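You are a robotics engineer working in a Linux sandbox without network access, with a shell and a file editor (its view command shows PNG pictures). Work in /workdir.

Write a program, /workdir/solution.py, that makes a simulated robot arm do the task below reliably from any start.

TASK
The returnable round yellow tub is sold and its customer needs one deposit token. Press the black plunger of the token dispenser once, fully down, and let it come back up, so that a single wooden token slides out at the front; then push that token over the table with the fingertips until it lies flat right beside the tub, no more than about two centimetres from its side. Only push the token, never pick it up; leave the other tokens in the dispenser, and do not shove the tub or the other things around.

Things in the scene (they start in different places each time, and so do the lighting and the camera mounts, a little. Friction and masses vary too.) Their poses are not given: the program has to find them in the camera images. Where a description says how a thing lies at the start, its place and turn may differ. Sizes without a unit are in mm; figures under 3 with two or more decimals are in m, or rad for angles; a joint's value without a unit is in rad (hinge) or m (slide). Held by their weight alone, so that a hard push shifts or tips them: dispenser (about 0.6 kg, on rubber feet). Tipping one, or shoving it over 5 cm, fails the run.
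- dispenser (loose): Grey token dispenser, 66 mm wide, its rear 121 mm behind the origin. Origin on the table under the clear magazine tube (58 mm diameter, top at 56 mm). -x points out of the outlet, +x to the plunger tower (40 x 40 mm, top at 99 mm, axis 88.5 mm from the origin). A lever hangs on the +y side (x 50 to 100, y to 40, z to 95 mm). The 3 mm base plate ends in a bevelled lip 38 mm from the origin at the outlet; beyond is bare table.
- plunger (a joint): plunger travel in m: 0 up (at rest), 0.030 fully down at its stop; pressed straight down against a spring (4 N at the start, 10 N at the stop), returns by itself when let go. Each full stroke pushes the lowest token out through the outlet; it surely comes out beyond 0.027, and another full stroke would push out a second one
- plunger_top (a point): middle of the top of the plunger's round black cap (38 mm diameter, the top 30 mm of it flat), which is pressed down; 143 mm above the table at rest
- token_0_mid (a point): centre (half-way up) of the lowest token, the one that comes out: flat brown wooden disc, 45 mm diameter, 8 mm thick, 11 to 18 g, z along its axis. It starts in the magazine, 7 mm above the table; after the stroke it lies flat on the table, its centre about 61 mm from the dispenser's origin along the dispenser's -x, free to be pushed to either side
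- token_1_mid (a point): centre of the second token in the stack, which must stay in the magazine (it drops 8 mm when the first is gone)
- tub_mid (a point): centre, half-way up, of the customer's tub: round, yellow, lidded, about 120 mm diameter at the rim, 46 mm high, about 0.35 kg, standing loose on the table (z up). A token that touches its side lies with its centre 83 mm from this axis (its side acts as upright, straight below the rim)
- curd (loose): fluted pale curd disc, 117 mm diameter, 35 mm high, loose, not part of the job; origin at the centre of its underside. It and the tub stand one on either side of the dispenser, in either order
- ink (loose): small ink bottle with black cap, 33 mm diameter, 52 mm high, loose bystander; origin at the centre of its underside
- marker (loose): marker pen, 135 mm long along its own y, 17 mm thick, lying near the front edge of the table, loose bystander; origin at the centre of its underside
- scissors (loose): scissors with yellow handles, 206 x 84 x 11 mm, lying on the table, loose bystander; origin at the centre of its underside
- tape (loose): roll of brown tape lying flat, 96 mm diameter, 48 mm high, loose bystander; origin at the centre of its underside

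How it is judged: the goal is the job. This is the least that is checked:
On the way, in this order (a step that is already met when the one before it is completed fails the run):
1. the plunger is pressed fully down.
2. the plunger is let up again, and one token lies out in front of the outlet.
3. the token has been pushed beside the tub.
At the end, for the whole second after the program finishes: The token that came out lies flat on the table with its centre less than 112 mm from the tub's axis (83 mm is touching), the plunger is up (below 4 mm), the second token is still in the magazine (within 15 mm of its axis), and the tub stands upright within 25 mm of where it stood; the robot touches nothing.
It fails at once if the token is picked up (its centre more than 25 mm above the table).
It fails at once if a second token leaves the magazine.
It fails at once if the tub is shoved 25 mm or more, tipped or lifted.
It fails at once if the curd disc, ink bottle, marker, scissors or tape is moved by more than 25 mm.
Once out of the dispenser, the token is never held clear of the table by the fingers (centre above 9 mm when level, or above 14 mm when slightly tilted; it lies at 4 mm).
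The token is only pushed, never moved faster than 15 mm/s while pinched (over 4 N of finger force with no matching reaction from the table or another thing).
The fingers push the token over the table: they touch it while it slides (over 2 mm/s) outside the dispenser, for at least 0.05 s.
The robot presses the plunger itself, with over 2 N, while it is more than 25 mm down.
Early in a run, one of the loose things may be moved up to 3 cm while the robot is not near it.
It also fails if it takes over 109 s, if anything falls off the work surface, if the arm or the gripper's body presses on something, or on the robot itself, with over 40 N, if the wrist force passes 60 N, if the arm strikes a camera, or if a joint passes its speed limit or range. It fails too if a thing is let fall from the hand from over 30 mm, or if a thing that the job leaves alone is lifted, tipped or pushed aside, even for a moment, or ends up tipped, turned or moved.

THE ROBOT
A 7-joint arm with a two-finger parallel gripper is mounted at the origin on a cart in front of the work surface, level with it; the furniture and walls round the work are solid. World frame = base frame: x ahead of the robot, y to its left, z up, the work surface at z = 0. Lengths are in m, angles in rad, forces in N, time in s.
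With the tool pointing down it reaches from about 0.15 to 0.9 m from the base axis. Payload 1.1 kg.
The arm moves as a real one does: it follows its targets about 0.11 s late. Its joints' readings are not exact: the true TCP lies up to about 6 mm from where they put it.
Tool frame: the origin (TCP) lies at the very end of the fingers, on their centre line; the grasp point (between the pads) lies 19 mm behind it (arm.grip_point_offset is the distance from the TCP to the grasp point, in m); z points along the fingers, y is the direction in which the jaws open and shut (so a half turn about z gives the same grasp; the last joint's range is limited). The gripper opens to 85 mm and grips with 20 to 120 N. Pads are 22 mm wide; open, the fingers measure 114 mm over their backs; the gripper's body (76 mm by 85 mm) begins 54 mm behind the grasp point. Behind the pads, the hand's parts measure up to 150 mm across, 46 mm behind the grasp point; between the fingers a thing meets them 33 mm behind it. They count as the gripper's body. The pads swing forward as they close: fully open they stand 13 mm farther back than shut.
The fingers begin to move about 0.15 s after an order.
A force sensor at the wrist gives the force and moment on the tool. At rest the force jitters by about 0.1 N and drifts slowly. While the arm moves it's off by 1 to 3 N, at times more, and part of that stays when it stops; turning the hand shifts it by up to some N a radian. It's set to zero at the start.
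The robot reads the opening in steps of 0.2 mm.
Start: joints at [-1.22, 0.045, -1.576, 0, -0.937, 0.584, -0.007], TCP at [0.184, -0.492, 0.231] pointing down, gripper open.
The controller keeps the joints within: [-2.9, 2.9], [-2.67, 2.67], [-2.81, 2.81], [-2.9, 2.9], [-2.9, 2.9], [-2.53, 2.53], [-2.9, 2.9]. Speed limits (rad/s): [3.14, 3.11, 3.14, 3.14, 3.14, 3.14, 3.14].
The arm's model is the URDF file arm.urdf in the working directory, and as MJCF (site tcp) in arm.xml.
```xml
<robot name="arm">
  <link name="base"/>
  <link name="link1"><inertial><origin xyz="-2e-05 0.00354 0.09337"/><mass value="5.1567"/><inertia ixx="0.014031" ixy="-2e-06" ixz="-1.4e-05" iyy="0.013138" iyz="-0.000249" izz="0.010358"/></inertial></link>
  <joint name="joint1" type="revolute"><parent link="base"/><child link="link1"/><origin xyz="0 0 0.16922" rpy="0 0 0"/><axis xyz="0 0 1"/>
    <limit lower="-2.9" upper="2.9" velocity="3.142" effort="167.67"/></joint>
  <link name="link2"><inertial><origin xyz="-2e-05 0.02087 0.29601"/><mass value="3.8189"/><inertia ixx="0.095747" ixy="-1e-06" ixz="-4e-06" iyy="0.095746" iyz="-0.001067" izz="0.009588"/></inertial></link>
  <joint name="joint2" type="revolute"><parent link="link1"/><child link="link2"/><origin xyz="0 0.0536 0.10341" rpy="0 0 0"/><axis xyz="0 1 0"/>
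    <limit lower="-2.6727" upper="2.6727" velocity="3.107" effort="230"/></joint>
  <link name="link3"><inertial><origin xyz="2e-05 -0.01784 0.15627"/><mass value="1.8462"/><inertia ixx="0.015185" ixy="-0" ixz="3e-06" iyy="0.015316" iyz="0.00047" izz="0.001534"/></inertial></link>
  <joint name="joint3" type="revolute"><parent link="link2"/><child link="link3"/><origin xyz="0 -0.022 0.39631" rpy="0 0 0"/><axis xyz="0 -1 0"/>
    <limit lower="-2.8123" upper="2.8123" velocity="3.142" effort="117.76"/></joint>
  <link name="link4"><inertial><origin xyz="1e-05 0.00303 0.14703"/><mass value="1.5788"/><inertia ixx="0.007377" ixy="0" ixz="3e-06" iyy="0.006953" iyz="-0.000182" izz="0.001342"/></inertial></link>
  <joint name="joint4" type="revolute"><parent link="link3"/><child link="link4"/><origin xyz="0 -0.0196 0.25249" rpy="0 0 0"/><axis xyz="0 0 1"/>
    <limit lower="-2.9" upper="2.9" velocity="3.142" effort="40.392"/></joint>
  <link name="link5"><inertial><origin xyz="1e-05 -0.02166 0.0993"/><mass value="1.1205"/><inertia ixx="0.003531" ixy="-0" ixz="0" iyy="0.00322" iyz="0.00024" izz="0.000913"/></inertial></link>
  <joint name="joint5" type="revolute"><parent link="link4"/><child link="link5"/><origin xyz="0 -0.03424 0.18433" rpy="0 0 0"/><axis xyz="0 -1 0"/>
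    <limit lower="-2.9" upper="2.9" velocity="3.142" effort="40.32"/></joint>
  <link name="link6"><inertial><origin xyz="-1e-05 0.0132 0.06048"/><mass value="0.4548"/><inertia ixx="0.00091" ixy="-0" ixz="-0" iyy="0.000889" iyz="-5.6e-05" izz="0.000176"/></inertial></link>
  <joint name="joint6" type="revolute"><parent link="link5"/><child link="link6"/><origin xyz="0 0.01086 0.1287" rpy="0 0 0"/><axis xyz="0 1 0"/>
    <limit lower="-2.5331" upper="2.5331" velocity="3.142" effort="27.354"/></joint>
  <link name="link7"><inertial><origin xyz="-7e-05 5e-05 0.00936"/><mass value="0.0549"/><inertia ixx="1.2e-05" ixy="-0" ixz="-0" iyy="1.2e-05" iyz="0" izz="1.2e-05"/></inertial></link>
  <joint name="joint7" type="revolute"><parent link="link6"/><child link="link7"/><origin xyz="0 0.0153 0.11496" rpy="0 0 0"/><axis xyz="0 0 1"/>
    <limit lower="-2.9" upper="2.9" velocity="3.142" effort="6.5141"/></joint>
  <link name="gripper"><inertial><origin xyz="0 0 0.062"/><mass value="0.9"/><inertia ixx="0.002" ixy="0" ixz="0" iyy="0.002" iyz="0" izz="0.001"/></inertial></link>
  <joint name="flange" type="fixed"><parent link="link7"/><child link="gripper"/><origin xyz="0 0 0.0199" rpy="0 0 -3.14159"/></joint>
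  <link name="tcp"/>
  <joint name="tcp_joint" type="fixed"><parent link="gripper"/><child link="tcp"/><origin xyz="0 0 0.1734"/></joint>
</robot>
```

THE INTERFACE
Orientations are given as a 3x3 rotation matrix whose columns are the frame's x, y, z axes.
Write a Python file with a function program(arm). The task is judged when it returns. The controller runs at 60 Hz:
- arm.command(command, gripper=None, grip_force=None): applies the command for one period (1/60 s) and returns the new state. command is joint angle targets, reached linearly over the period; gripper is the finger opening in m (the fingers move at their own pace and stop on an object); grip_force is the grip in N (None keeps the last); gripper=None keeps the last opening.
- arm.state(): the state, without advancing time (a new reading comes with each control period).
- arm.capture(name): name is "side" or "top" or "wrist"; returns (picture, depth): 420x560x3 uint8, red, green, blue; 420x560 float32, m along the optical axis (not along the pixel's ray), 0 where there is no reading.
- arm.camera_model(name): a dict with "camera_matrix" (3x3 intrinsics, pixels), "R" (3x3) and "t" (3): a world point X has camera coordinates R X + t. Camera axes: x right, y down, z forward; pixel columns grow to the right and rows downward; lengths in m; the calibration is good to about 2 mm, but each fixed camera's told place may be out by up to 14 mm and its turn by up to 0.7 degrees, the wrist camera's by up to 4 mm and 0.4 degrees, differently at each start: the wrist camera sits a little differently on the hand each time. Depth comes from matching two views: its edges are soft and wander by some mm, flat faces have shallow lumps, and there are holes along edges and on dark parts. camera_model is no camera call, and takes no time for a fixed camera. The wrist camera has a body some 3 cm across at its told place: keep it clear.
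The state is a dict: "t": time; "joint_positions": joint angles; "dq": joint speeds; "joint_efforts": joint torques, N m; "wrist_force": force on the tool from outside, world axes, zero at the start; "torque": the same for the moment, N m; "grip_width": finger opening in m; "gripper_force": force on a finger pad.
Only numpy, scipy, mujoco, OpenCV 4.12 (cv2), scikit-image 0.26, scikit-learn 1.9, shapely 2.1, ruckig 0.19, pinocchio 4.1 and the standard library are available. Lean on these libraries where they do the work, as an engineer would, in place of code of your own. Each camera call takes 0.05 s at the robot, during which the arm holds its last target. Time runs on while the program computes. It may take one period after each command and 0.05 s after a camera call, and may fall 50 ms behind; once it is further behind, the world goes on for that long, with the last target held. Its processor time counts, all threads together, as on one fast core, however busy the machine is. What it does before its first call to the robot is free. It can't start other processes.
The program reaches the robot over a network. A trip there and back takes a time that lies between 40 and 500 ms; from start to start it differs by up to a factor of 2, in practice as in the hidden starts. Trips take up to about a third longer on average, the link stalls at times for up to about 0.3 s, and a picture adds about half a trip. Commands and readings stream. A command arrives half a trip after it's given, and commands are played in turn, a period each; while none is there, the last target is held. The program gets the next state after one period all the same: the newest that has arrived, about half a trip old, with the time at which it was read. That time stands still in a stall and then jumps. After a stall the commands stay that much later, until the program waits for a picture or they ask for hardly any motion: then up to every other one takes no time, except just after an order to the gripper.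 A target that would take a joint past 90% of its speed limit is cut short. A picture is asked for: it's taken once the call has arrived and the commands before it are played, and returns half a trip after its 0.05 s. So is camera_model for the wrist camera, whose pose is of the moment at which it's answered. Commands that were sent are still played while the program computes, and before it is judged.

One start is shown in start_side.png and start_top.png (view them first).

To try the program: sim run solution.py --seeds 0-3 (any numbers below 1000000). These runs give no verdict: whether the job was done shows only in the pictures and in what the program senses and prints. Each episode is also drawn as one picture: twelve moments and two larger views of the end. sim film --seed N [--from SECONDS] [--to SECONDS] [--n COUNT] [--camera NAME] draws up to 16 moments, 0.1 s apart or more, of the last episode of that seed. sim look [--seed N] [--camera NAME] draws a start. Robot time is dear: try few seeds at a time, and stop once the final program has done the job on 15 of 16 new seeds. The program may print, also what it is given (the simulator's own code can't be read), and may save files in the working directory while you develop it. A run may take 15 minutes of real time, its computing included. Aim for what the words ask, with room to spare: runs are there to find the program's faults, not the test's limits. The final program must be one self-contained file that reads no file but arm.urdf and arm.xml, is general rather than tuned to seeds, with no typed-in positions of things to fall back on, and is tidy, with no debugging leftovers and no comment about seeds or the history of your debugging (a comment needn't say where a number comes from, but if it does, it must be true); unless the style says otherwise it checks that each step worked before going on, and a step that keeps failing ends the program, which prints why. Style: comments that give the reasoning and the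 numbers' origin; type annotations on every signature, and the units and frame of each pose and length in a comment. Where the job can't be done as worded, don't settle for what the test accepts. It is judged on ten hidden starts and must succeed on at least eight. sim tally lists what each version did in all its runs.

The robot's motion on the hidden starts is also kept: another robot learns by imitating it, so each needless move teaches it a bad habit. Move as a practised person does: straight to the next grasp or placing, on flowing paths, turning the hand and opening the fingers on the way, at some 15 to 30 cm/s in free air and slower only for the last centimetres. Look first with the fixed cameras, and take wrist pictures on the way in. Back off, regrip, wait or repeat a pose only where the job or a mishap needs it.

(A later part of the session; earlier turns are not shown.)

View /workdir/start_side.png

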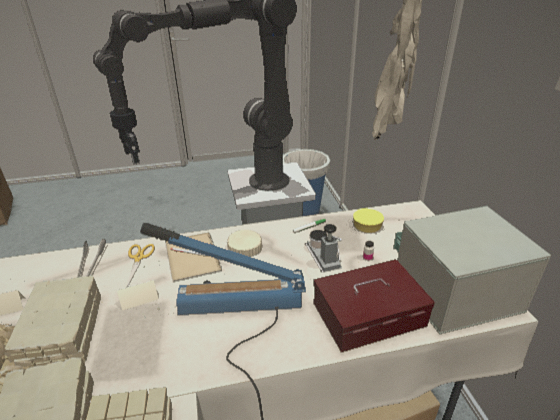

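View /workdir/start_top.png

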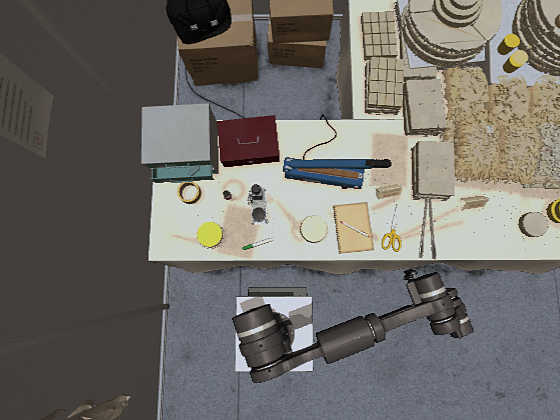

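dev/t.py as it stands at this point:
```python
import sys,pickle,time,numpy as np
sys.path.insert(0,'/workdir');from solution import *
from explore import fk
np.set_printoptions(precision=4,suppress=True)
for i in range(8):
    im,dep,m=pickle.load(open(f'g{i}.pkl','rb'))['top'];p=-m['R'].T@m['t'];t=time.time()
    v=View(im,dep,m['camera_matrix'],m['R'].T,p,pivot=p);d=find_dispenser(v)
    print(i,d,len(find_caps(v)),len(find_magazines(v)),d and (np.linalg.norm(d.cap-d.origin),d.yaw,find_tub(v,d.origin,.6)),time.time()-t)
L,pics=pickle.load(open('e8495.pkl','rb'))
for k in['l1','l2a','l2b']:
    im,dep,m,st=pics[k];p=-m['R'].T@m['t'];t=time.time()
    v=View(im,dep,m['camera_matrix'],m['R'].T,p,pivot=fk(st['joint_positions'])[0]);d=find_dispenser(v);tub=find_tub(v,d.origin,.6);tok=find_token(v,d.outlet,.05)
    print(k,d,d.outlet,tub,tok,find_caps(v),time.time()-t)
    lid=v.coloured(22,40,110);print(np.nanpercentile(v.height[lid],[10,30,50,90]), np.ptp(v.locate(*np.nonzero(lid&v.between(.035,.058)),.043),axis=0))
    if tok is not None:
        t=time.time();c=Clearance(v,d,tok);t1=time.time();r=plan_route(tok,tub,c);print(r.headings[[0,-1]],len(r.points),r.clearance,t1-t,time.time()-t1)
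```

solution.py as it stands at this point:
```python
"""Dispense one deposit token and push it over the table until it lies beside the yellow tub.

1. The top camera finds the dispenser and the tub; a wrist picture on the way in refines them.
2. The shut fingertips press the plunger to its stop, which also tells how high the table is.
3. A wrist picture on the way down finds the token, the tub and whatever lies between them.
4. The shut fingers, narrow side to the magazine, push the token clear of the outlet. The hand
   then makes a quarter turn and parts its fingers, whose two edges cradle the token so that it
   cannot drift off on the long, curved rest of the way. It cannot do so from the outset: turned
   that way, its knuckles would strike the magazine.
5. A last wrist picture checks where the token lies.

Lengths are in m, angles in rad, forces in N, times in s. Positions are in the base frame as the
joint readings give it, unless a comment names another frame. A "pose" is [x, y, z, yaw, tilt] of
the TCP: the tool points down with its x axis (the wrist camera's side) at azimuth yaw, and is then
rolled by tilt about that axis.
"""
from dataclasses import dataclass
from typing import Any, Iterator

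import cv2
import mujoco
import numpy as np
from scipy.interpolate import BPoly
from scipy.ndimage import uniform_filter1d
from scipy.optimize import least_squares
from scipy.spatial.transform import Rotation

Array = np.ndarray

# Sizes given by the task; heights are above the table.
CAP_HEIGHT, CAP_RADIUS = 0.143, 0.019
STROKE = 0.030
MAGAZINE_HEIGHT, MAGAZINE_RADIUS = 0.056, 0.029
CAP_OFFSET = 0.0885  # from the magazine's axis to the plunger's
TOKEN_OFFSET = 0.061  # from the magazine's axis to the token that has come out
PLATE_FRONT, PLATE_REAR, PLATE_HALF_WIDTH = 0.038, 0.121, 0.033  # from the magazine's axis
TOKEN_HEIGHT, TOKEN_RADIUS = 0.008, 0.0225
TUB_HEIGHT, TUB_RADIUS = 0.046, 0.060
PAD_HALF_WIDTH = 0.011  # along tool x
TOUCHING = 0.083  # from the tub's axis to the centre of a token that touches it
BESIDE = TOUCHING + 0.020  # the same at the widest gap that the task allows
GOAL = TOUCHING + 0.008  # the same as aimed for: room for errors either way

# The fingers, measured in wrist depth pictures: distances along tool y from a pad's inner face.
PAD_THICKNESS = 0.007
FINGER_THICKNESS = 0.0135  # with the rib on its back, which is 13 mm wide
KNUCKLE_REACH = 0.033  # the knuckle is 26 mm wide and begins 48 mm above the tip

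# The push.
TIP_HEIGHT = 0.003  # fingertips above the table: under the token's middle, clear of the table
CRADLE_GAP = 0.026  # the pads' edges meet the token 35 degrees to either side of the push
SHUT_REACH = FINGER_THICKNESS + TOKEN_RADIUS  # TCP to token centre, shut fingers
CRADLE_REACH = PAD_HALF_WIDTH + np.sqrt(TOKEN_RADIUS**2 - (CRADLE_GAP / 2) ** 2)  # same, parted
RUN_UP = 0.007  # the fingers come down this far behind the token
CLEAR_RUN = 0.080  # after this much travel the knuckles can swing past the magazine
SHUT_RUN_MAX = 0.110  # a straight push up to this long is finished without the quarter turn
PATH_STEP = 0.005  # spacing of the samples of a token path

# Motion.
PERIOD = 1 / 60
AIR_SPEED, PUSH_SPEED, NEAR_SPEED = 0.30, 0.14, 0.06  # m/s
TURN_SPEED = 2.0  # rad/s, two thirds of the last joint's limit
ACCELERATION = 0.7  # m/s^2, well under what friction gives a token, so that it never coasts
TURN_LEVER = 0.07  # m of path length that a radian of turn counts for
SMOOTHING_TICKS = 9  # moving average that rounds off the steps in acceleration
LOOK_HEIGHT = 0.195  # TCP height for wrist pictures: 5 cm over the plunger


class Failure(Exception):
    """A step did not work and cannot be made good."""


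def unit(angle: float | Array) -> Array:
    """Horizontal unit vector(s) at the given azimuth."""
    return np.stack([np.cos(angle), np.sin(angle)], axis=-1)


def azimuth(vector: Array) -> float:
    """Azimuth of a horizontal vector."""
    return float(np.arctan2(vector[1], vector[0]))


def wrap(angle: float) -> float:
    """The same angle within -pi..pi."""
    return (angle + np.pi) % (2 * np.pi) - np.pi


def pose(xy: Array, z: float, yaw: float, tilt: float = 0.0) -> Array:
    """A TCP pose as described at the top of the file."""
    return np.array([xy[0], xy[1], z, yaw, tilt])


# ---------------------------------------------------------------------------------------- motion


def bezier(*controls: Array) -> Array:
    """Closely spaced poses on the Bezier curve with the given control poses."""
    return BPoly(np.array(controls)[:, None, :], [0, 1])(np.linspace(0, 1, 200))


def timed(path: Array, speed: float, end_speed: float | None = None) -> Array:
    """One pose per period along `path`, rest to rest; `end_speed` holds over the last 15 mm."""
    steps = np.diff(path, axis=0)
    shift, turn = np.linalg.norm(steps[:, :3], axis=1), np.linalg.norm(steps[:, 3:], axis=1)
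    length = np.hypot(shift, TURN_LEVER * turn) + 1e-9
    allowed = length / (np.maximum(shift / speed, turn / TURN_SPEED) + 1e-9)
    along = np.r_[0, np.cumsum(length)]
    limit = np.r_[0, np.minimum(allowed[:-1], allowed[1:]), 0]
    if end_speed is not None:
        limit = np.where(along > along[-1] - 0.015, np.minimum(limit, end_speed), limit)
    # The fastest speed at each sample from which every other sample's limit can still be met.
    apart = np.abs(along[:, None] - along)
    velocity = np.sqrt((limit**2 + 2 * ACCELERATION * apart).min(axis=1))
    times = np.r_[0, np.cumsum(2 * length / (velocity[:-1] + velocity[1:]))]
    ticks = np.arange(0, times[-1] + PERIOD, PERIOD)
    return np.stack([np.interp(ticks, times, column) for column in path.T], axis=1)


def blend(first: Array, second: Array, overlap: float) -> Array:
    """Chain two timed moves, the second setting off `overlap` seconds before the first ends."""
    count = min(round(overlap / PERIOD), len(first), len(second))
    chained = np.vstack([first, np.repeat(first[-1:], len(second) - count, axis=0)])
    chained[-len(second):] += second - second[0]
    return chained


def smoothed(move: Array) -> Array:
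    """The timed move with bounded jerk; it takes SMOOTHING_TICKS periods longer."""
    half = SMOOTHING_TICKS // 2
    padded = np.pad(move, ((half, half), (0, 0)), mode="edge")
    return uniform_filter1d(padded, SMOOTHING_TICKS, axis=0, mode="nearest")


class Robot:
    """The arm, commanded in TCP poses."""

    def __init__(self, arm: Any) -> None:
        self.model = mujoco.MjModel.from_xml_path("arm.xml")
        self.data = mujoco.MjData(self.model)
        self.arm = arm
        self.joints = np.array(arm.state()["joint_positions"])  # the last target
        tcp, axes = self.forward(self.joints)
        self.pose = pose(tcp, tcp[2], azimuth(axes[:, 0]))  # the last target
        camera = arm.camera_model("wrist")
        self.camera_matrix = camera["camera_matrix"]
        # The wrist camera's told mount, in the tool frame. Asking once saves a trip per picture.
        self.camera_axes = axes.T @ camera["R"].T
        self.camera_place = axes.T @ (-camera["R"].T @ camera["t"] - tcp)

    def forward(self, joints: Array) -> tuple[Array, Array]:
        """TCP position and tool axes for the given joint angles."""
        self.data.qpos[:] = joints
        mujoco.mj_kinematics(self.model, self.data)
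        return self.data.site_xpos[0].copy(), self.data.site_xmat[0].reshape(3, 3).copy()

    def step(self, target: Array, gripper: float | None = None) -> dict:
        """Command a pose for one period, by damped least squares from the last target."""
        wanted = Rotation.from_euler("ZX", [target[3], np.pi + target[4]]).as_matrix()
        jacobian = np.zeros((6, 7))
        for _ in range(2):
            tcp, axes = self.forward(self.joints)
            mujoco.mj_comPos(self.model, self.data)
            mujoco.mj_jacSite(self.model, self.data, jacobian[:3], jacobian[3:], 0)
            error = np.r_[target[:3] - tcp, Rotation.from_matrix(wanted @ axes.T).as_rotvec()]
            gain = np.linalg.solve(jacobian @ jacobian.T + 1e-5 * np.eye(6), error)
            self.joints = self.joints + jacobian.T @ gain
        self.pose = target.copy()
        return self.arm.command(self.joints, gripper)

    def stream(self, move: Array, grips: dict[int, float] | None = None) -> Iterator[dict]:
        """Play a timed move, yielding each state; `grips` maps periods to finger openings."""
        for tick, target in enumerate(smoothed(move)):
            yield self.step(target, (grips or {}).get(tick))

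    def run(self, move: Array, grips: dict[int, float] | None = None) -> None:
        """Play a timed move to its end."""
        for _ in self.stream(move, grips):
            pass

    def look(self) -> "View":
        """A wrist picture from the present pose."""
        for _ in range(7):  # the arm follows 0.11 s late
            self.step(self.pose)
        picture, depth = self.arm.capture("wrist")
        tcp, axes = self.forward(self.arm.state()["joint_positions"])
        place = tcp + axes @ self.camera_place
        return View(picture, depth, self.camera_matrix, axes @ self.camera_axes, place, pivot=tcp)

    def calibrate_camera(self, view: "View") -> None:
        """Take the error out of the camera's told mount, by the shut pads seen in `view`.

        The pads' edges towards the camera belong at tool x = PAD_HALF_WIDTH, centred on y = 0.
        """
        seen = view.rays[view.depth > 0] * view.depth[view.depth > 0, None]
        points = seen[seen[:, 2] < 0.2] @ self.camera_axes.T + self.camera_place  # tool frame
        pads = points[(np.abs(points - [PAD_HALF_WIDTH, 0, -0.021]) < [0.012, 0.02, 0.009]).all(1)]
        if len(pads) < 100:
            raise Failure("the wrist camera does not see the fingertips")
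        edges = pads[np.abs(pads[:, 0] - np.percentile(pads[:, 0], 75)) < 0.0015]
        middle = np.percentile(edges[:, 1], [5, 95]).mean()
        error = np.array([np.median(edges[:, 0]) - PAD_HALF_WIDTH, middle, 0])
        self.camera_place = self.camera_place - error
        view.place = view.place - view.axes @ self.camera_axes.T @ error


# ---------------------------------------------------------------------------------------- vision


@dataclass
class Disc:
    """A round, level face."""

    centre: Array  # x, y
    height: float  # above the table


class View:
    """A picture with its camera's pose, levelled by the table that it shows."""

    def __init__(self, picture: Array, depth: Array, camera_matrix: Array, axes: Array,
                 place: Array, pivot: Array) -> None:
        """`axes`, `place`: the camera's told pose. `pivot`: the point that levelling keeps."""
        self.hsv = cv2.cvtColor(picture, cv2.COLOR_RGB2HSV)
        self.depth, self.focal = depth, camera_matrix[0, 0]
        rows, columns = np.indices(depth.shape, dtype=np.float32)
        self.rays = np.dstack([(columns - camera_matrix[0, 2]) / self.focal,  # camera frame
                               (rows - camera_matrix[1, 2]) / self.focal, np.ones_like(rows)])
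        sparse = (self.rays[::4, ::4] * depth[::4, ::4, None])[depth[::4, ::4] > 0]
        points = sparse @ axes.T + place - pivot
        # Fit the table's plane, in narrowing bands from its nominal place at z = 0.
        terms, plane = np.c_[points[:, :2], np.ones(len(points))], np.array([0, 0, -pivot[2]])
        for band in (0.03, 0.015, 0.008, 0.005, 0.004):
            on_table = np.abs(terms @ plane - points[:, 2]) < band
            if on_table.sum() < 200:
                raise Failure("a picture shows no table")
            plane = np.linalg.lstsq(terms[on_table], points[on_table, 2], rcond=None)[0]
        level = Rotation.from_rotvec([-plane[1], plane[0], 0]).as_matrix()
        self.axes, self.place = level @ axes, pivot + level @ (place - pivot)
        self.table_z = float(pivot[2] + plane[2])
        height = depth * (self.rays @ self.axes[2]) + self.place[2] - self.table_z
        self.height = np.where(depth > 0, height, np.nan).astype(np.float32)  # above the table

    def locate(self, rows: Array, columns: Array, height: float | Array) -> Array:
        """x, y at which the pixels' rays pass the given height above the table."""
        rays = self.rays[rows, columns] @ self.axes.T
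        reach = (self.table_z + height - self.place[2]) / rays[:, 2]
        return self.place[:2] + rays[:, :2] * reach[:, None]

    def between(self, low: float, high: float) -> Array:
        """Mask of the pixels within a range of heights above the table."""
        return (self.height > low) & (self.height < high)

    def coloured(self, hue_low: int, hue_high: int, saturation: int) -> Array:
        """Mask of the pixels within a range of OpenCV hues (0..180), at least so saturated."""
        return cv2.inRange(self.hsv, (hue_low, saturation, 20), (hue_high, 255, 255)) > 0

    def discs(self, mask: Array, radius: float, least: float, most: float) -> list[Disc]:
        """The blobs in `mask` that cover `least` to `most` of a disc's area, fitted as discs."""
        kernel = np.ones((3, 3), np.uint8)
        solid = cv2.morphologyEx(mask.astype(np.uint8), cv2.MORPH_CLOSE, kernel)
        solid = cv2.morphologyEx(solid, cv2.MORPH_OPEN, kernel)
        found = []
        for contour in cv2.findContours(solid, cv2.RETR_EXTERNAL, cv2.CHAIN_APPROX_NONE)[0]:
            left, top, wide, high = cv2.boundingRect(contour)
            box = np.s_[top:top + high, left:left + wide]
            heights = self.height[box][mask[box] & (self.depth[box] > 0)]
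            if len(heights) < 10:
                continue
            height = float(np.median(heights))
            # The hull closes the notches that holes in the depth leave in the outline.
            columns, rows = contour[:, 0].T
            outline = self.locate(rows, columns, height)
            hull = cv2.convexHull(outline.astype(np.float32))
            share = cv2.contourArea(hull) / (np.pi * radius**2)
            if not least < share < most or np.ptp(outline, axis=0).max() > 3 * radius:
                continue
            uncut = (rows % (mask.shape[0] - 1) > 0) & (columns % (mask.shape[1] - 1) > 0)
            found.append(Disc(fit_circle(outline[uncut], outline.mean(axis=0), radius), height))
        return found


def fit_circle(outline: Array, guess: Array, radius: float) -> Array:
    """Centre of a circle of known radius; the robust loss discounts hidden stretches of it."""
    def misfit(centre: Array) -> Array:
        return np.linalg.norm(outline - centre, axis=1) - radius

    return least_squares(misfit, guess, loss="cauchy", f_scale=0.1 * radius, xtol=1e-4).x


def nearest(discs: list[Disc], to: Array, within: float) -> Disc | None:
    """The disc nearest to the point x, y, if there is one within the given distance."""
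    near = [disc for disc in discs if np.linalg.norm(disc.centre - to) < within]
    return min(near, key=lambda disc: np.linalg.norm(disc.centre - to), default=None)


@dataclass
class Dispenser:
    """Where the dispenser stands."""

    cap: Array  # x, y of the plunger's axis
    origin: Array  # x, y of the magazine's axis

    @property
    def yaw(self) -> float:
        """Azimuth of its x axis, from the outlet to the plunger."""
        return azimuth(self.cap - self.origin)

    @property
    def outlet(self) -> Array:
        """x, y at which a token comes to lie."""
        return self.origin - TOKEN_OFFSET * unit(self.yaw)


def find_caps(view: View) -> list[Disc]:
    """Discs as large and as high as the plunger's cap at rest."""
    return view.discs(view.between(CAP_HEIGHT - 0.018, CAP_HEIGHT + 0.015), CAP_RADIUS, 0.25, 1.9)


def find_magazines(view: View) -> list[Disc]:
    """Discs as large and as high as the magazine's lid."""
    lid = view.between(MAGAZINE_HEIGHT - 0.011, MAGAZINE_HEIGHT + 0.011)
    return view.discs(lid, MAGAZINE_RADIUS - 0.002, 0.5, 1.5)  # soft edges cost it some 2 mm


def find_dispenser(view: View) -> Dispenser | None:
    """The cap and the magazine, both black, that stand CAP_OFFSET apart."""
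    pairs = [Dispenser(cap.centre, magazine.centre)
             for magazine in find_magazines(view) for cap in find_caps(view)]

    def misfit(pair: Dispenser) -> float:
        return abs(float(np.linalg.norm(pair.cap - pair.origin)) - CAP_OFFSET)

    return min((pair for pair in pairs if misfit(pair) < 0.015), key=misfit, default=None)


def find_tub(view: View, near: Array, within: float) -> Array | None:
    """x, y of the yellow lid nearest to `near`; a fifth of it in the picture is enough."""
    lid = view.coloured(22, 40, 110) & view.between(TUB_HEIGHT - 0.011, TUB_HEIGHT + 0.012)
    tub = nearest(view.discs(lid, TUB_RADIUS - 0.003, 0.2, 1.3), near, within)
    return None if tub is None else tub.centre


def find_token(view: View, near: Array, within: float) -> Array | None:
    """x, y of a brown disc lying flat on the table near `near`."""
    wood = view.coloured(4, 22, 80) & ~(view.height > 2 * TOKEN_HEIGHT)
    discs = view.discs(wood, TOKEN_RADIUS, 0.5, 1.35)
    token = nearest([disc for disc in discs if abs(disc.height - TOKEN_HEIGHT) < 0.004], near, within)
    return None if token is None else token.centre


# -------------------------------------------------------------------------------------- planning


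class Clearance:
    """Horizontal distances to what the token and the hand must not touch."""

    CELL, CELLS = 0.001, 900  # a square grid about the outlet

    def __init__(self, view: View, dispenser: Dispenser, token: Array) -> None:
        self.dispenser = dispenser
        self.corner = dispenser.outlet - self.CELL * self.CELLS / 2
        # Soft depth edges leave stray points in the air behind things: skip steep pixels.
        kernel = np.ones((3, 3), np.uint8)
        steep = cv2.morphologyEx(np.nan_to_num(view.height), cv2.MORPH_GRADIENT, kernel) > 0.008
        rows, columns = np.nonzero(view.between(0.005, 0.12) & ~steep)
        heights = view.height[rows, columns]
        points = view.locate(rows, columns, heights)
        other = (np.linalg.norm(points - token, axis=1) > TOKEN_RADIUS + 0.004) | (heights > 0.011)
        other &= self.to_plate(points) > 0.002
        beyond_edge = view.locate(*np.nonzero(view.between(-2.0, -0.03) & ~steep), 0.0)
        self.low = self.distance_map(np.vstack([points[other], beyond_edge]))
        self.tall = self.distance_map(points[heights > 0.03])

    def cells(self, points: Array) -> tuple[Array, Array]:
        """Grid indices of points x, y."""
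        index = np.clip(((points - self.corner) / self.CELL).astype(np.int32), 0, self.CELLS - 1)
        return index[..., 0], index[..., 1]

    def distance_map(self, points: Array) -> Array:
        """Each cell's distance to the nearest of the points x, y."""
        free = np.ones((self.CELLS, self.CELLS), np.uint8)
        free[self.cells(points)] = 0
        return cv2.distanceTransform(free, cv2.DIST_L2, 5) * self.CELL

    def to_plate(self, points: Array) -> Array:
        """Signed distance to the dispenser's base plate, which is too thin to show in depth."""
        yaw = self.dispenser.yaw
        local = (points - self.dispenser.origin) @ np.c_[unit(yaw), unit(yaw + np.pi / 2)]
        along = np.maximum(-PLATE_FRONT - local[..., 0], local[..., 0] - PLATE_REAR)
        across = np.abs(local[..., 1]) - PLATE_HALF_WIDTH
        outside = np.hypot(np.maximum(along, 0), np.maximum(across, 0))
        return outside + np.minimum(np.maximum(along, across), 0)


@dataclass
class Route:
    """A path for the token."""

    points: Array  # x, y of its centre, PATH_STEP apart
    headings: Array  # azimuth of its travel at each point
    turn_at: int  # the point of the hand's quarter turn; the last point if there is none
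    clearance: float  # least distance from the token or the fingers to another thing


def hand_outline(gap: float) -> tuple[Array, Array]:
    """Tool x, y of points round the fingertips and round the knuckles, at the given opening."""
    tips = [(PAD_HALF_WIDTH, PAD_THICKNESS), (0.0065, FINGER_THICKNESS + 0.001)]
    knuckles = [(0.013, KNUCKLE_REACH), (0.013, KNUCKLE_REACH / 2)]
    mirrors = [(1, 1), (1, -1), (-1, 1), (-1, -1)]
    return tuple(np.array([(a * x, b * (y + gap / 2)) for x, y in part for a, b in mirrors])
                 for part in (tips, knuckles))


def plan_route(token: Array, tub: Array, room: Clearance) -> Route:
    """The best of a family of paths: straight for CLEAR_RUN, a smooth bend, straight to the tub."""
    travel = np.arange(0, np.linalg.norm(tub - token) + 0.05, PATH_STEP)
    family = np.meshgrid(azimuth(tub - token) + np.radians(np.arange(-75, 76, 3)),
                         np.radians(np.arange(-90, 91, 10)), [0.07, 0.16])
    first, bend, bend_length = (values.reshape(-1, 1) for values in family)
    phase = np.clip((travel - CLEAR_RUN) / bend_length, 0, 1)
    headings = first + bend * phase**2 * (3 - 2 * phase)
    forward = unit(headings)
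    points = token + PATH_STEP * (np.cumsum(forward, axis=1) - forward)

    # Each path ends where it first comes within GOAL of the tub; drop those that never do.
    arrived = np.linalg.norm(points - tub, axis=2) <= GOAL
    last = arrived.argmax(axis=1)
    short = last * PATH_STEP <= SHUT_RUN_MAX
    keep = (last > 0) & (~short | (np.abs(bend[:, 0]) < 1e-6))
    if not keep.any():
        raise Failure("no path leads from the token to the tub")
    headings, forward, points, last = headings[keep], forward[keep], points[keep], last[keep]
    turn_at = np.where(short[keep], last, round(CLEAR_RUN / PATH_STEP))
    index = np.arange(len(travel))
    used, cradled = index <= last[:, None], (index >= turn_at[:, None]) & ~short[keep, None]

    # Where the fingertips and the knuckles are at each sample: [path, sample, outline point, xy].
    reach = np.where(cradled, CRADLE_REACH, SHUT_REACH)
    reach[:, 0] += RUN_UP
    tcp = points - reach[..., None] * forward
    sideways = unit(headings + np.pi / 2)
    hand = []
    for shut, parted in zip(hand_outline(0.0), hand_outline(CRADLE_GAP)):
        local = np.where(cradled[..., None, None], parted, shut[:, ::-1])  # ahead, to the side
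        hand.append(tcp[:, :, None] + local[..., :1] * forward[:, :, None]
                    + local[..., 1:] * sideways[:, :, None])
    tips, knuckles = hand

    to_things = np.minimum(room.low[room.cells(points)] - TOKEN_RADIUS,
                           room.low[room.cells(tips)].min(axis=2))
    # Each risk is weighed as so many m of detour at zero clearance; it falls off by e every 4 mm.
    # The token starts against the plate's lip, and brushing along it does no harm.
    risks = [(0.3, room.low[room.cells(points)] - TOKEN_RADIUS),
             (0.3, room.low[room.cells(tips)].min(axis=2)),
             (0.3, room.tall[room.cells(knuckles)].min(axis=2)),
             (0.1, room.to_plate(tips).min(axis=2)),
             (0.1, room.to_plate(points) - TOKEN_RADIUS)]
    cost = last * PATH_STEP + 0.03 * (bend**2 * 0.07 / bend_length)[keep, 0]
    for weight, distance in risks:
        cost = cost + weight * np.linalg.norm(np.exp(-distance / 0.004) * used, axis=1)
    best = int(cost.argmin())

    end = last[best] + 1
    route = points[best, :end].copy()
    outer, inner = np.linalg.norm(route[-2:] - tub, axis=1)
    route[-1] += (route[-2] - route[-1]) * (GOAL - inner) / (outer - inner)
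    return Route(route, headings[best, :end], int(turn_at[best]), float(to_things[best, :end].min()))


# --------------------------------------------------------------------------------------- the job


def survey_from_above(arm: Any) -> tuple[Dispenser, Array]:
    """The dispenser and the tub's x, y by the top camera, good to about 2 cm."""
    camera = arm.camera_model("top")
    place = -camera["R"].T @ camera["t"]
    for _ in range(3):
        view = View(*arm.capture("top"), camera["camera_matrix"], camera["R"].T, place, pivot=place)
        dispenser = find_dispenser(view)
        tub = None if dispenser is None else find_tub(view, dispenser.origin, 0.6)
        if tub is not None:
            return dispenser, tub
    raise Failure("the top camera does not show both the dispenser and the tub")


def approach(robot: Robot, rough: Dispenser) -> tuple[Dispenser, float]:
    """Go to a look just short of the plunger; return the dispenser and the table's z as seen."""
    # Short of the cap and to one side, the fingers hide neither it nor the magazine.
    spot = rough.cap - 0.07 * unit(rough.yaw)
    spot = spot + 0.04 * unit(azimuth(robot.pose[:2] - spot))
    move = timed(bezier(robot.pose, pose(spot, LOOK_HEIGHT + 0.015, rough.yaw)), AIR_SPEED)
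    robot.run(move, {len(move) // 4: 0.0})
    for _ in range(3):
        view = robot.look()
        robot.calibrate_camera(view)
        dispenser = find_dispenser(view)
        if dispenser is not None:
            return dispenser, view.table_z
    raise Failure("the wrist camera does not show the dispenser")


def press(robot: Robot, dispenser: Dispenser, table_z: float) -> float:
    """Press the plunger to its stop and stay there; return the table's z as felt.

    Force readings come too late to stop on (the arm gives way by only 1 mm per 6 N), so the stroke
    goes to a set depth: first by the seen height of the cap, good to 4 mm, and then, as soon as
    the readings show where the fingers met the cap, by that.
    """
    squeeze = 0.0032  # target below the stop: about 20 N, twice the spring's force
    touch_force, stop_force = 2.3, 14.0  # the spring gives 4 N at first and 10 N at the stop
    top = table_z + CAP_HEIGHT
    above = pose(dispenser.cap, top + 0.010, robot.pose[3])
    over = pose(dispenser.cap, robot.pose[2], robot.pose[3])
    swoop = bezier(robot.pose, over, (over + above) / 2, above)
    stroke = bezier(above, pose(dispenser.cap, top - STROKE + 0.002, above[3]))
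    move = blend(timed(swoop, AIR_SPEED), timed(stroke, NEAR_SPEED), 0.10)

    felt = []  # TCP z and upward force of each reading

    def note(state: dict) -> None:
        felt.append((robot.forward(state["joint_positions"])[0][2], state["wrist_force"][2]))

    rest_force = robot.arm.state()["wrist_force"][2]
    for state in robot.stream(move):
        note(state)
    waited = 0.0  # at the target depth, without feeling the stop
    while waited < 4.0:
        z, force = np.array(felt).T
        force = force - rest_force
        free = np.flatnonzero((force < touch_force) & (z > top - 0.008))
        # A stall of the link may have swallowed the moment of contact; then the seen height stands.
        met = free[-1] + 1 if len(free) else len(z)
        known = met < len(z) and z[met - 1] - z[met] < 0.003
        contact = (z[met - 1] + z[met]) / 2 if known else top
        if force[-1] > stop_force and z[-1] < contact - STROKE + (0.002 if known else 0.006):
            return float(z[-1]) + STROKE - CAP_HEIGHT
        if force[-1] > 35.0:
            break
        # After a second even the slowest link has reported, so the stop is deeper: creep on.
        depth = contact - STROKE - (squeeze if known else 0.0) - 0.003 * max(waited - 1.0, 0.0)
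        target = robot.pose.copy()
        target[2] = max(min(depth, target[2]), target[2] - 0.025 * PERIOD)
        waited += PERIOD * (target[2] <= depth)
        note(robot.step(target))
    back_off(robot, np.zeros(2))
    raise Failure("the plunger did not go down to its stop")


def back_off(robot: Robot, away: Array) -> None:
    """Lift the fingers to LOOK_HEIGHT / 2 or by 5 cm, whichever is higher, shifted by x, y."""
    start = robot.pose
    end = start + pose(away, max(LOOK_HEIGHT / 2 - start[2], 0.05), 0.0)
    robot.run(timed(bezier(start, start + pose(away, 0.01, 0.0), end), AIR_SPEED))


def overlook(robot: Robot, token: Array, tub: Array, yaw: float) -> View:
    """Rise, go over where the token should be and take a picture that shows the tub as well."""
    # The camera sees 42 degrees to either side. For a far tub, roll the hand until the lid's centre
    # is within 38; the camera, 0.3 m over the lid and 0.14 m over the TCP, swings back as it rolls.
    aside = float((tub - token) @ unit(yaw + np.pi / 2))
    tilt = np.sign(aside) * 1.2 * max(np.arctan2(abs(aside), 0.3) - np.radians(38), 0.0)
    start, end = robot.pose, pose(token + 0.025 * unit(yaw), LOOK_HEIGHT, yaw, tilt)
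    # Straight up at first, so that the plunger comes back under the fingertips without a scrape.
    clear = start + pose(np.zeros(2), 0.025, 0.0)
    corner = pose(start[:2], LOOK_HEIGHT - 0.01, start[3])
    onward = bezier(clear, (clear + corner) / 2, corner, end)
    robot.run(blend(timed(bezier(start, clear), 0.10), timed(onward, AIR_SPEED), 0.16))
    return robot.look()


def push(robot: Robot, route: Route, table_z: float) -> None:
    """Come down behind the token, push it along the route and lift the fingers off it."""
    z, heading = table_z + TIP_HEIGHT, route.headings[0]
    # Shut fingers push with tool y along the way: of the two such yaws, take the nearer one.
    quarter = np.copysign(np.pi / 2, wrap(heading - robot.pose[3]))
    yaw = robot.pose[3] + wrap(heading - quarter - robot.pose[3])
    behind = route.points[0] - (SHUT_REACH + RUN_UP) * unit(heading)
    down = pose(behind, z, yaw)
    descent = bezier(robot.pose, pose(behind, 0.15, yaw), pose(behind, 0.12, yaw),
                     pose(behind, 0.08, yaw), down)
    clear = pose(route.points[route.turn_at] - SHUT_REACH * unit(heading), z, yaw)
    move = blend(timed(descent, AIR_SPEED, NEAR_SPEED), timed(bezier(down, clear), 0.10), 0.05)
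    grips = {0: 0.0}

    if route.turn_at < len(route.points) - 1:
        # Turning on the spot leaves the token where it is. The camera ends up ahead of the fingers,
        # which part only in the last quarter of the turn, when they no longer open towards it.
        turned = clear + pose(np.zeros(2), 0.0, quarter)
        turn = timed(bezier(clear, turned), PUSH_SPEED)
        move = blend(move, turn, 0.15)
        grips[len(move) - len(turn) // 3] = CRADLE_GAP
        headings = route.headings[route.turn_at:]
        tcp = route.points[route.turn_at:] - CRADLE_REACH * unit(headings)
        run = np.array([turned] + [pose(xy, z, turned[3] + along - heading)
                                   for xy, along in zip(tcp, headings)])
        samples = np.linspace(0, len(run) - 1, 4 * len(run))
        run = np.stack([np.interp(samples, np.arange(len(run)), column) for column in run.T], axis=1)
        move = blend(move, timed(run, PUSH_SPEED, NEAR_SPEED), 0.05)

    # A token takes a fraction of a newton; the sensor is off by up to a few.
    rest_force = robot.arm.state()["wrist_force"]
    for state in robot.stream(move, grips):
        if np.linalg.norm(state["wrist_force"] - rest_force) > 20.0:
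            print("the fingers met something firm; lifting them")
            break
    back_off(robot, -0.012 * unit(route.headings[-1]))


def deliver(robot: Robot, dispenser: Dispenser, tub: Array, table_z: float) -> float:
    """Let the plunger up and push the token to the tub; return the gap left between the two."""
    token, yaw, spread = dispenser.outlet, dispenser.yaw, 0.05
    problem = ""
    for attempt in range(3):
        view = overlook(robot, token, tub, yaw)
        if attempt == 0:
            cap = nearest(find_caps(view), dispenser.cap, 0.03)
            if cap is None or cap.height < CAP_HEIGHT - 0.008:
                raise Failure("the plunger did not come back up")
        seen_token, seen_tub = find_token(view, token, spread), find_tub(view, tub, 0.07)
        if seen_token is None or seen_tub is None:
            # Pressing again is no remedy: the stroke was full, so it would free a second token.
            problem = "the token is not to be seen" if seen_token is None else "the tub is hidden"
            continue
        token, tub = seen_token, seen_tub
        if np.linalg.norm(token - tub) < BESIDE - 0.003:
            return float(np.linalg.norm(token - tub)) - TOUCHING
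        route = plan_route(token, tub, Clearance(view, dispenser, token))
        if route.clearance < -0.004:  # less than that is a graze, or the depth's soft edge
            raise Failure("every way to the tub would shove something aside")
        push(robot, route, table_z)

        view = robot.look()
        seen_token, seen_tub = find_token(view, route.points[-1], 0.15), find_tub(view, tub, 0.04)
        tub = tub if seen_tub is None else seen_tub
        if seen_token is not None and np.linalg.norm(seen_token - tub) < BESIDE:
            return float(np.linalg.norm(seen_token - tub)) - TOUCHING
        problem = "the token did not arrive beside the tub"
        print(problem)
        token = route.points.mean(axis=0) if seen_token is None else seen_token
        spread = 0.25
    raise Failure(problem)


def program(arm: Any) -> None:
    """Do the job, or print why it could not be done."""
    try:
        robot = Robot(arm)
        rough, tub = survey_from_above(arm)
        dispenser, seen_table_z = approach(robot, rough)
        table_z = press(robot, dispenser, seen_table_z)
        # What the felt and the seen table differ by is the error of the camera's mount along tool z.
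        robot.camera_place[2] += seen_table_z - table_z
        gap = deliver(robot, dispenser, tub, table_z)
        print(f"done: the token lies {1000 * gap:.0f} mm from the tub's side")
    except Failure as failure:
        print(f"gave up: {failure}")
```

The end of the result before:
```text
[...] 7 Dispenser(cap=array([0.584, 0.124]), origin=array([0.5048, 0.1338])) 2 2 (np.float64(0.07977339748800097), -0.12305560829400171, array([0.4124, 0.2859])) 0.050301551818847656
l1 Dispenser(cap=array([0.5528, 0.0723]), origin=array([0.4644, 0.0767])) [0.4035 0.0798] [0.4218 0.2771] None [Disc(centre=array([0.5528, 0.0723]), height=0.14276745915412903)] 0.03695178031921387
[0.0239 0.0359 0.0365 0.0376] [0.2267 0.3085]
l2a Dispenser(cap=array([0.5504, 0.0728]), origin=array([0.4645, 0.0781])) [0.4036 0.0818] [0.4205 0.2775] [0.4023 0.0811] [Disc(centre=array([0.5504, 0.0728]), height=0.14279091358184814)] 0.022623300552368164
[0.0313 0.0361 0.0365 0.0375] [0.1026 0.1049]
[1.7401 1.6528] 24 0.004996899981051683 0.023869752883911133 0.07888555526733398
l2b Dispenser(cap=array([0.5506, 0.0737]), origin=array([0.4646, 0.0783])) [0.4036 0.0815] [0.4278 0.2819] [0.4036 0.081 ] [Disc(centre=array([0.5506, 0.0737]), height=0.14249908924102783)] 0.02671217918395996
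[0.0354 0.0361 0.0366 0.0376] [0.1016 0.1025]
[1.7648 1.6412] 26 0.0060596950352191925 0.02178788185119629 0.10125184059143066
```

```bash
cd /workdir/dev; cat > e.py <<'E'
exec(open('t.py').read().split('for i in')[0])
L,pics=pickle.load(open('e8495.pkl','rb'))
im,dep,m,st=pics['l2a'];p=-m['R'].T@m['t']
v=View(im,dep,m['camera_matrix'],m['R'].T,p,pivot=fk(st['joint_positions'])[0])
z=cv2.applyColorMap(np.clip(np.nan_to_num(v.height)/.06*255,0,255).astype('uint8'),cv2.COLORMAP_TURBO)
s=np.s_[135:290,15:185];a=np.hstack([im[s][...,::-1],z[s]])
cv2.imwrite('w.png',np.vstack([cv2.resize(a,None,fx=4,fy=4),cv2.resize(pics['side'][0][190:260,290:426,::-1],None,fx=10,fy=10,interpolation=cv2.INTER_CUBIC)]))
print((v.height[208,25:175]*1000).round())
for i in range(8):
    im,dep,m=pickle.load(open(f'g{i}.pkl','rb'))['top'];p=-m['R'].T@m['t']
    v=View(im,dep,m['camera_matrix'],m['R'].T,p,pivot=p);print([(d.centre,d.height) for d in v.discs(v.coloured(22,40,110),.053,.5,1.5)])
E
python3 e.py
```

View /workdir/dev/w.png

```text
[-0. -0.  1. -1.  0. -1. -1.  3. 15. 31. 37. 39. 36. 37. 35. 35. 38. 37.
 37. 35. 36. 36. 36. 36. 34. 37. 37. 37. 37. 36. 35. 36. 35. 37. 37. 36.
 37. 35. 36. 36. 36. 36. 37. 36. 37. 37. 36. nan 36. 35. 36. 37. 37. 37.
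 36. 36. 36. 36. 35. 34. 36. 36. 36. 35. 37. 36. 37. 36. 37. 36. 36. 36.
 38. 37. nan 37. 38. 36. 37. 36. 37. 37. 36. 37. 37. 36. 36. 37. 37. 37.
 37. 37. 37. 35. 36. 38. 37. 37. 36. 35. 37. 37. 37. 37. 37. 37. 36. 36.
 36. 36. 36. 36. 37. 36. 37. 36. 38. 37. 37. 39. 33. 28. 24. 19. 14. 10.
  4.  2. -1. -1.  0. -0.  0. -0.  0. -2.  0.  0. -1. -0. -0. -1. -1. -0.
 -0. -1. -0.  2. -0. -1.]
[(array([0.4318, 0.3805]), 0.03488142043352127), (array([ 1.2015, -1.0201]), 0.15161395072937012)]
[(array([0.392 , 0.4126]), 0.03538769483566284), (array([ 0.4909, -1.2102]), 0.04538688063621521), (array([ 1.1252, -1.0183]), 0.15026631951332092), (array([ 1.1926, -1.0078]), 0.15373045206069946)]
[(array([0.4768, 0.3383]), 0.032671939581632614), (array([ 0.5033, -1.2162]), 0.04432690888643265), (array([ 1.2055, -1.0184]), 0.1503818780183792)]
[(array([ 0.5057, -1.2162]), 0.038475628942251205), (array([ 0.5521, -0.1449]), 0.03605452552437782), (array([ 1.205 , -1.0126]), 0.15376633405685425)]
[(array([ 0.4367, -0.1699]), 0.036547377705574036), (array([ 0.4803, -1.2141]), 0.04467831552028656), (array([ 1.1858, -1.0219]), 0.1510295569896698)]
[(array([ 0.4132, -0.1567]), 0.03413081541657448), (array([ 0.4896, -1.2155]), 0.04844807833433151), (array([ 1.1926, -1.0259]), 0.15192478895187378)]
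[(array([0.4218, 0.2862]), 0.034143198281526566), (array([ 0.5013, -1.212 ]), 0.04174972325563431), (array([ 1.2061, -1.0069]), 0.14770658314228058)]
[(array([0.4049, 0.2726]), 0.034107863903045654), (array([ 0.4981, -1.201 ]), 0.061100564897060394), (array([ 1.2021, -1.0083]), 0.15197470784187317)]
```

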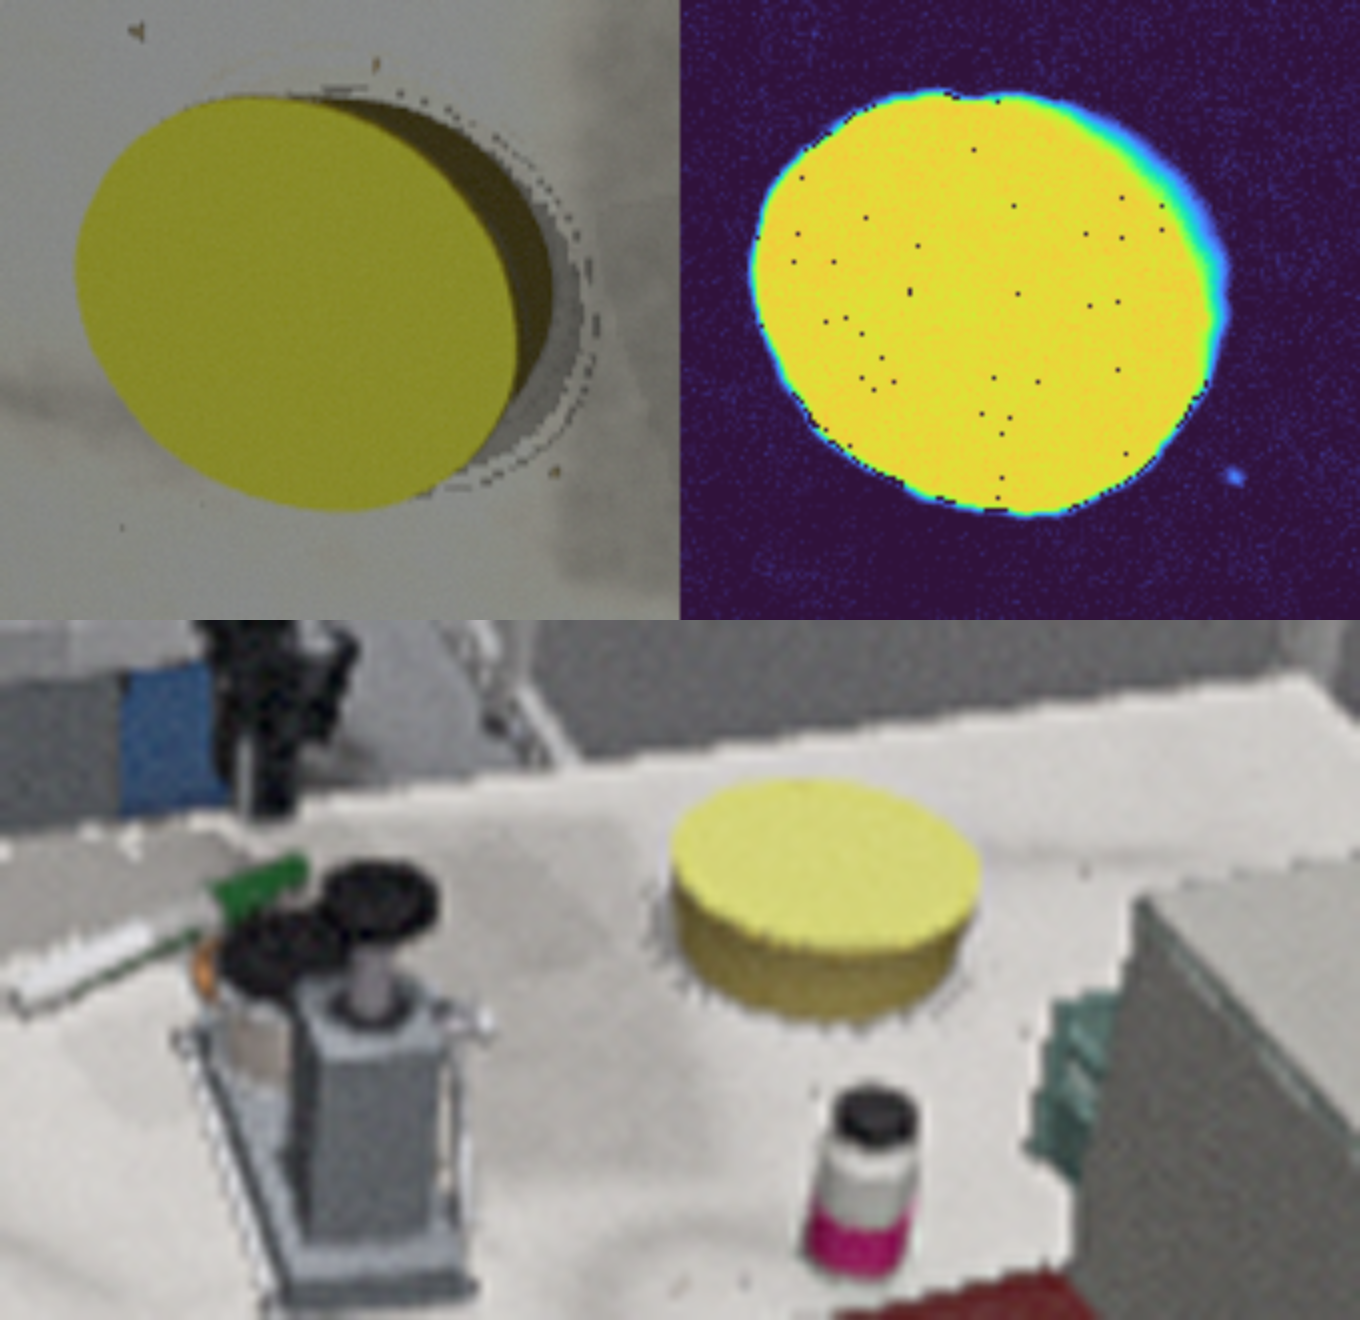

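```bash
cd /workdir; python3 - <<'E'
s=open('solution.py').read()
def R(a,b):
    global s
    assert s.count(a)==1,a
    s=s.replace(a,b)
R("TUB_HEIGHT, TUB_RADIUS = 0.046, 0.060\n","TUB_RADIUS = 0.060\n")
R("GOAL = TOUCHING + 0.008","GOAL = TOUCHING + 0.007")
R("# The fingers, measured","""# The tub's yellow face, measured in wrist pictures; the wider rim above it does not show in them.
YELLOW_HEIGHT, YELLOW_RADIUS = 0.036, 0.0525

# The fingers, measured""")
R('''    def coloured(''','''    def level_with(self, height: float) -> Array:
        """Mask of the pixels at that height, to within the depth's noise, which grows with range."""
        return np.abs(self.height - height) < 0.003 + 0.007 * self.depth

    def coloured(''')
R('''    centre: Array  # x, y
    height: float  # above the table
''','''    outline: Array  # x, y of the edge that shows, less where the picture's border cuts it
    centre: Array  # x, y of the middle of the part that shows
    height: float  # above the table

    def fit(self, radius: float) -> Array:
        """x, y of the true centre, given the radius; the robust loss discounts hidden stretches."""
        def misfit(centre: Array) -> Array:
            return np.linalg.norm(self.outline - centre, axis=1) - radius

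        return least_squares(misfit, self.centre, loss="cauchy", f_scale=0.0015, xtol=1e-4).x
''')
a=s.index("def fit_circle");b=s.index("def nearest");s=s[:a]+s[b:]
R("of a disc's area, fitted as discs.","of the area of such a disc.")
R('''            hull = cv2.convexHull(outline.astype(np.float32))
            share = cv2.contourArea(hull) / (np.pi * radius**2)
''','''            hull = cv2.moments(cv2.convexHull(outline.astype(np.float32)))
            share = hull["m00"] / (np.pi * radius**2)
''')
R("found.append(Disc(fit_circle(outline[uncut], outline.mean(axis=0), radius), height))",'centre = np.array([hull["m10"], hull["m01"]]) / hull["m00"]\n            found.append(Disc(outline[uncut], centre, height))')
R("view.between(CAP_HEIGHT - 0.018, CAP_HEIGHT + 0.015), CAP_RADIUS, 0.25, 1.9)","view.level_with(CAP_HEIGHT), CAP_RADIUS, 0.15, 1.6)")
R('''    lid = view.between(MAGAZINE_HEIGHT - 0.011, MAGAZINE_HEIGHT + 0.011)
    return view.discs(lid, MAGAZINE_RADIUS - 0.002, 0.5, 1.5)  # soft edges cost it some 2 mm
''','''    return view.discs(view.level_with(MAGAZINE_HEIGHT), MAGAZINE_RADIUS, 0.4, 1.4)
''')
R('''    pairs = [Dispenser(cap.centre, magazine.centre)
             for magazine in find_magazines(view) for cap in find_caps(view)]
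''','''    pairs = [Dispenser(cap.centre, magazine.centre)
             for cap, magazine in product(find_caps(view), find_magazines(view))]
''')
R("from typing","from itertools import product\nfrom typing")
R("The cap and the magazine, both black, that stand","The cap and the magazine that stand")
R('''x, y of the yellow lid nearest to `near`; a fifth of it in the picture is enough."""
    lid = view.coloured(22, 40, 110) & view.between(TUB_HEIGHT - 0.011, TUB_HEIGHT + 0.012)
    tub = nearest(view.discs(lid, TUB_RADIUS - 0.003, 0.2, 1.3), near, within)
    return None if tub is None else tub.centre''','''x, y of the yellow face nearest to `near`; a fifth of it in the picture is enough."""
    face = view.coloured(22, 40, 110) & view.level_with(YELLOW_HEIGHT)
    tub = nearest(view.discs(face, YELLOW_RADIUS, 0.2, 1.4), near, within)
    return None if tub is None else tub.fit(YELLOW_RADIUS)''')
R("else token.centre","else token.fit(TOKEN_RADIUS)")
R("dispenser: Dispenser, token: Array) -> None:","dispenser: Dispenser, token: Array, tub: Array) -> None:")
R("Clearance(view, dispenser, token)","Clearance(view, dispenser, token, tub)")
R('''        self.low = self.distance_map(np.vstack([points[other], beyond_edge]))
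        self.tall = self.distance_map(points[heights > 0.03])''','''        rim = tub + TUB_RADIUS * unit(np.linspace(0, 2 * np.pi, 200))
        self.low = self.distance_map(np.vstack([points[other], beyond_edge, rim]))
        self.tall = self.distance_map(np.vstack([points[heights > 0.03], rim]))''')
R('''            cap = nearest(find_caps(view), dispenser.cap, 0.03)
            if cap is None or cap.height < CAP_HEIGHT - 0.008:
                raise''','''            if nearest(find_caps(view), dispenser.cap, 0.03) is None:
                raise''')
R("find_tub(view, tub, 0.07)","find_tub(view, tub, 0.09)")
R("find_tub(view, tub, 0.04)","find_tub(view, tub, 0.06)")
open('solution.py','w').write(s)
E
cd dev; sed -i 's/Clearance(v,d,tok)/Clearance(v,d,tok,tub)/; s/tok,find_caps(v),/tok,/' t.py; python3 t.py
cat > go.sh <<'E'
cd /workdir; cat solution.py dev/tail.py > dev/devsol.py; sim run dev/devsol.py --seeds $1
E
```

```text
0 Dispenser(cap=array([0.5531, 0.0177]), origin=array([0.4726, 0.045 ])) 3 4 (np.float64(0.08497576562479292), -0.3277712276800469, array([0.4284, 0.3814])) 0.04053378105163574
1 Dispenser(cap=array([0.5447, 0.2014]), origin=array([0.4615, 0.1818])) 4 5 (np.float64(0.08545916064797271), 0.231227172883787, array([0.3917, 0.4115])) 0.030292987823486328
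2 Dispenser(cap=array([0.6086, 0.1275]), origin=array([0.5198, 0.1509])) 4 5 (np.float64(0.09181418771816763), -0.25761240975710864, array([0.4769, 0.3384])) 0.021060466766357422
3 Dispenser(cap=array([0.5596, 0.1465]), origin=array([0.4718, 0.1446])) 4 3 (np.float64(0.08777231608608206), 0.021155701874855555, array([ 0.5526, -0.1451])) 0.021851062774658203
4 Dispenser(cap=array([0.6097, 0.017 ]), origin=array([0.5238, 0.0414])) 3 6 (np.float64(0.08933147213690777), -0.2768773765502992, array([ 0.4366, -0.1704])) 0.01916360855102539
5 Dispenser(cap=array([0.5867, 0.0232]), origin=array([0.4989, 0.0345])) 3 7 (np.float64(0.08847936879496937), -0.12804013698318897, array([ 0.4154, -0.1549])) 0.02002882957458496
6 Dispenser(cap=array([0.5466, 0.0747]), origin=array([0.458 , 0.0798])) 3 5 (np.float64(0.0887120223849042), -0.05757971927742422, array([0.4176, 0.2882])) 0.019407033920288086
7 Dispenser(cap=array([0.5875, 0.1188]), origin=array([0.5047, 0.1364])) 3 5 (np.float64(0.08465091060989151), -0.21011230074438025, array([0.4031, 0.2716])) 0.02096724510192871
l1 Dispenser(cap=array([0.5521, 0.0718]), origin=array([0.4649, 0.077 ])) [0.404  0.0807] [0.4236 0.2778] None 0.02064228057861328
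[0.0239 0.0359 0.0365 0.0376] [0.2267 0.3085]
l2a Dispenser(cap=array([0.5505, 0.0726]), origin=array([0.4638, 0.078 ])) [0.4029 0.0817] [0.4227 0.2782] [0.4026 0.081 ] 0.01890397071838379
[0.0313 0.0361 0.0365 0.0375] [0.1026 0.1049]
[1.7835 1.9071] 26 0.006396899931132793 0.02028489112854004 0.06575560569763184
l2b Dispenser(cap=array([0.5512, 0.0733]), origin=array([0.4646, 0.0778])) [0.4036 0.081 ] [0.4236 0.2779] [0.4036 0.081 ] 0.015300750732421875
[0.0354 0.0361 0.0366 0.0376] [0.1016 0.1025]
[1.7837 1.572 ] 25 0.006468994542956352 0.019017696380615234 0.06573653221130371
```

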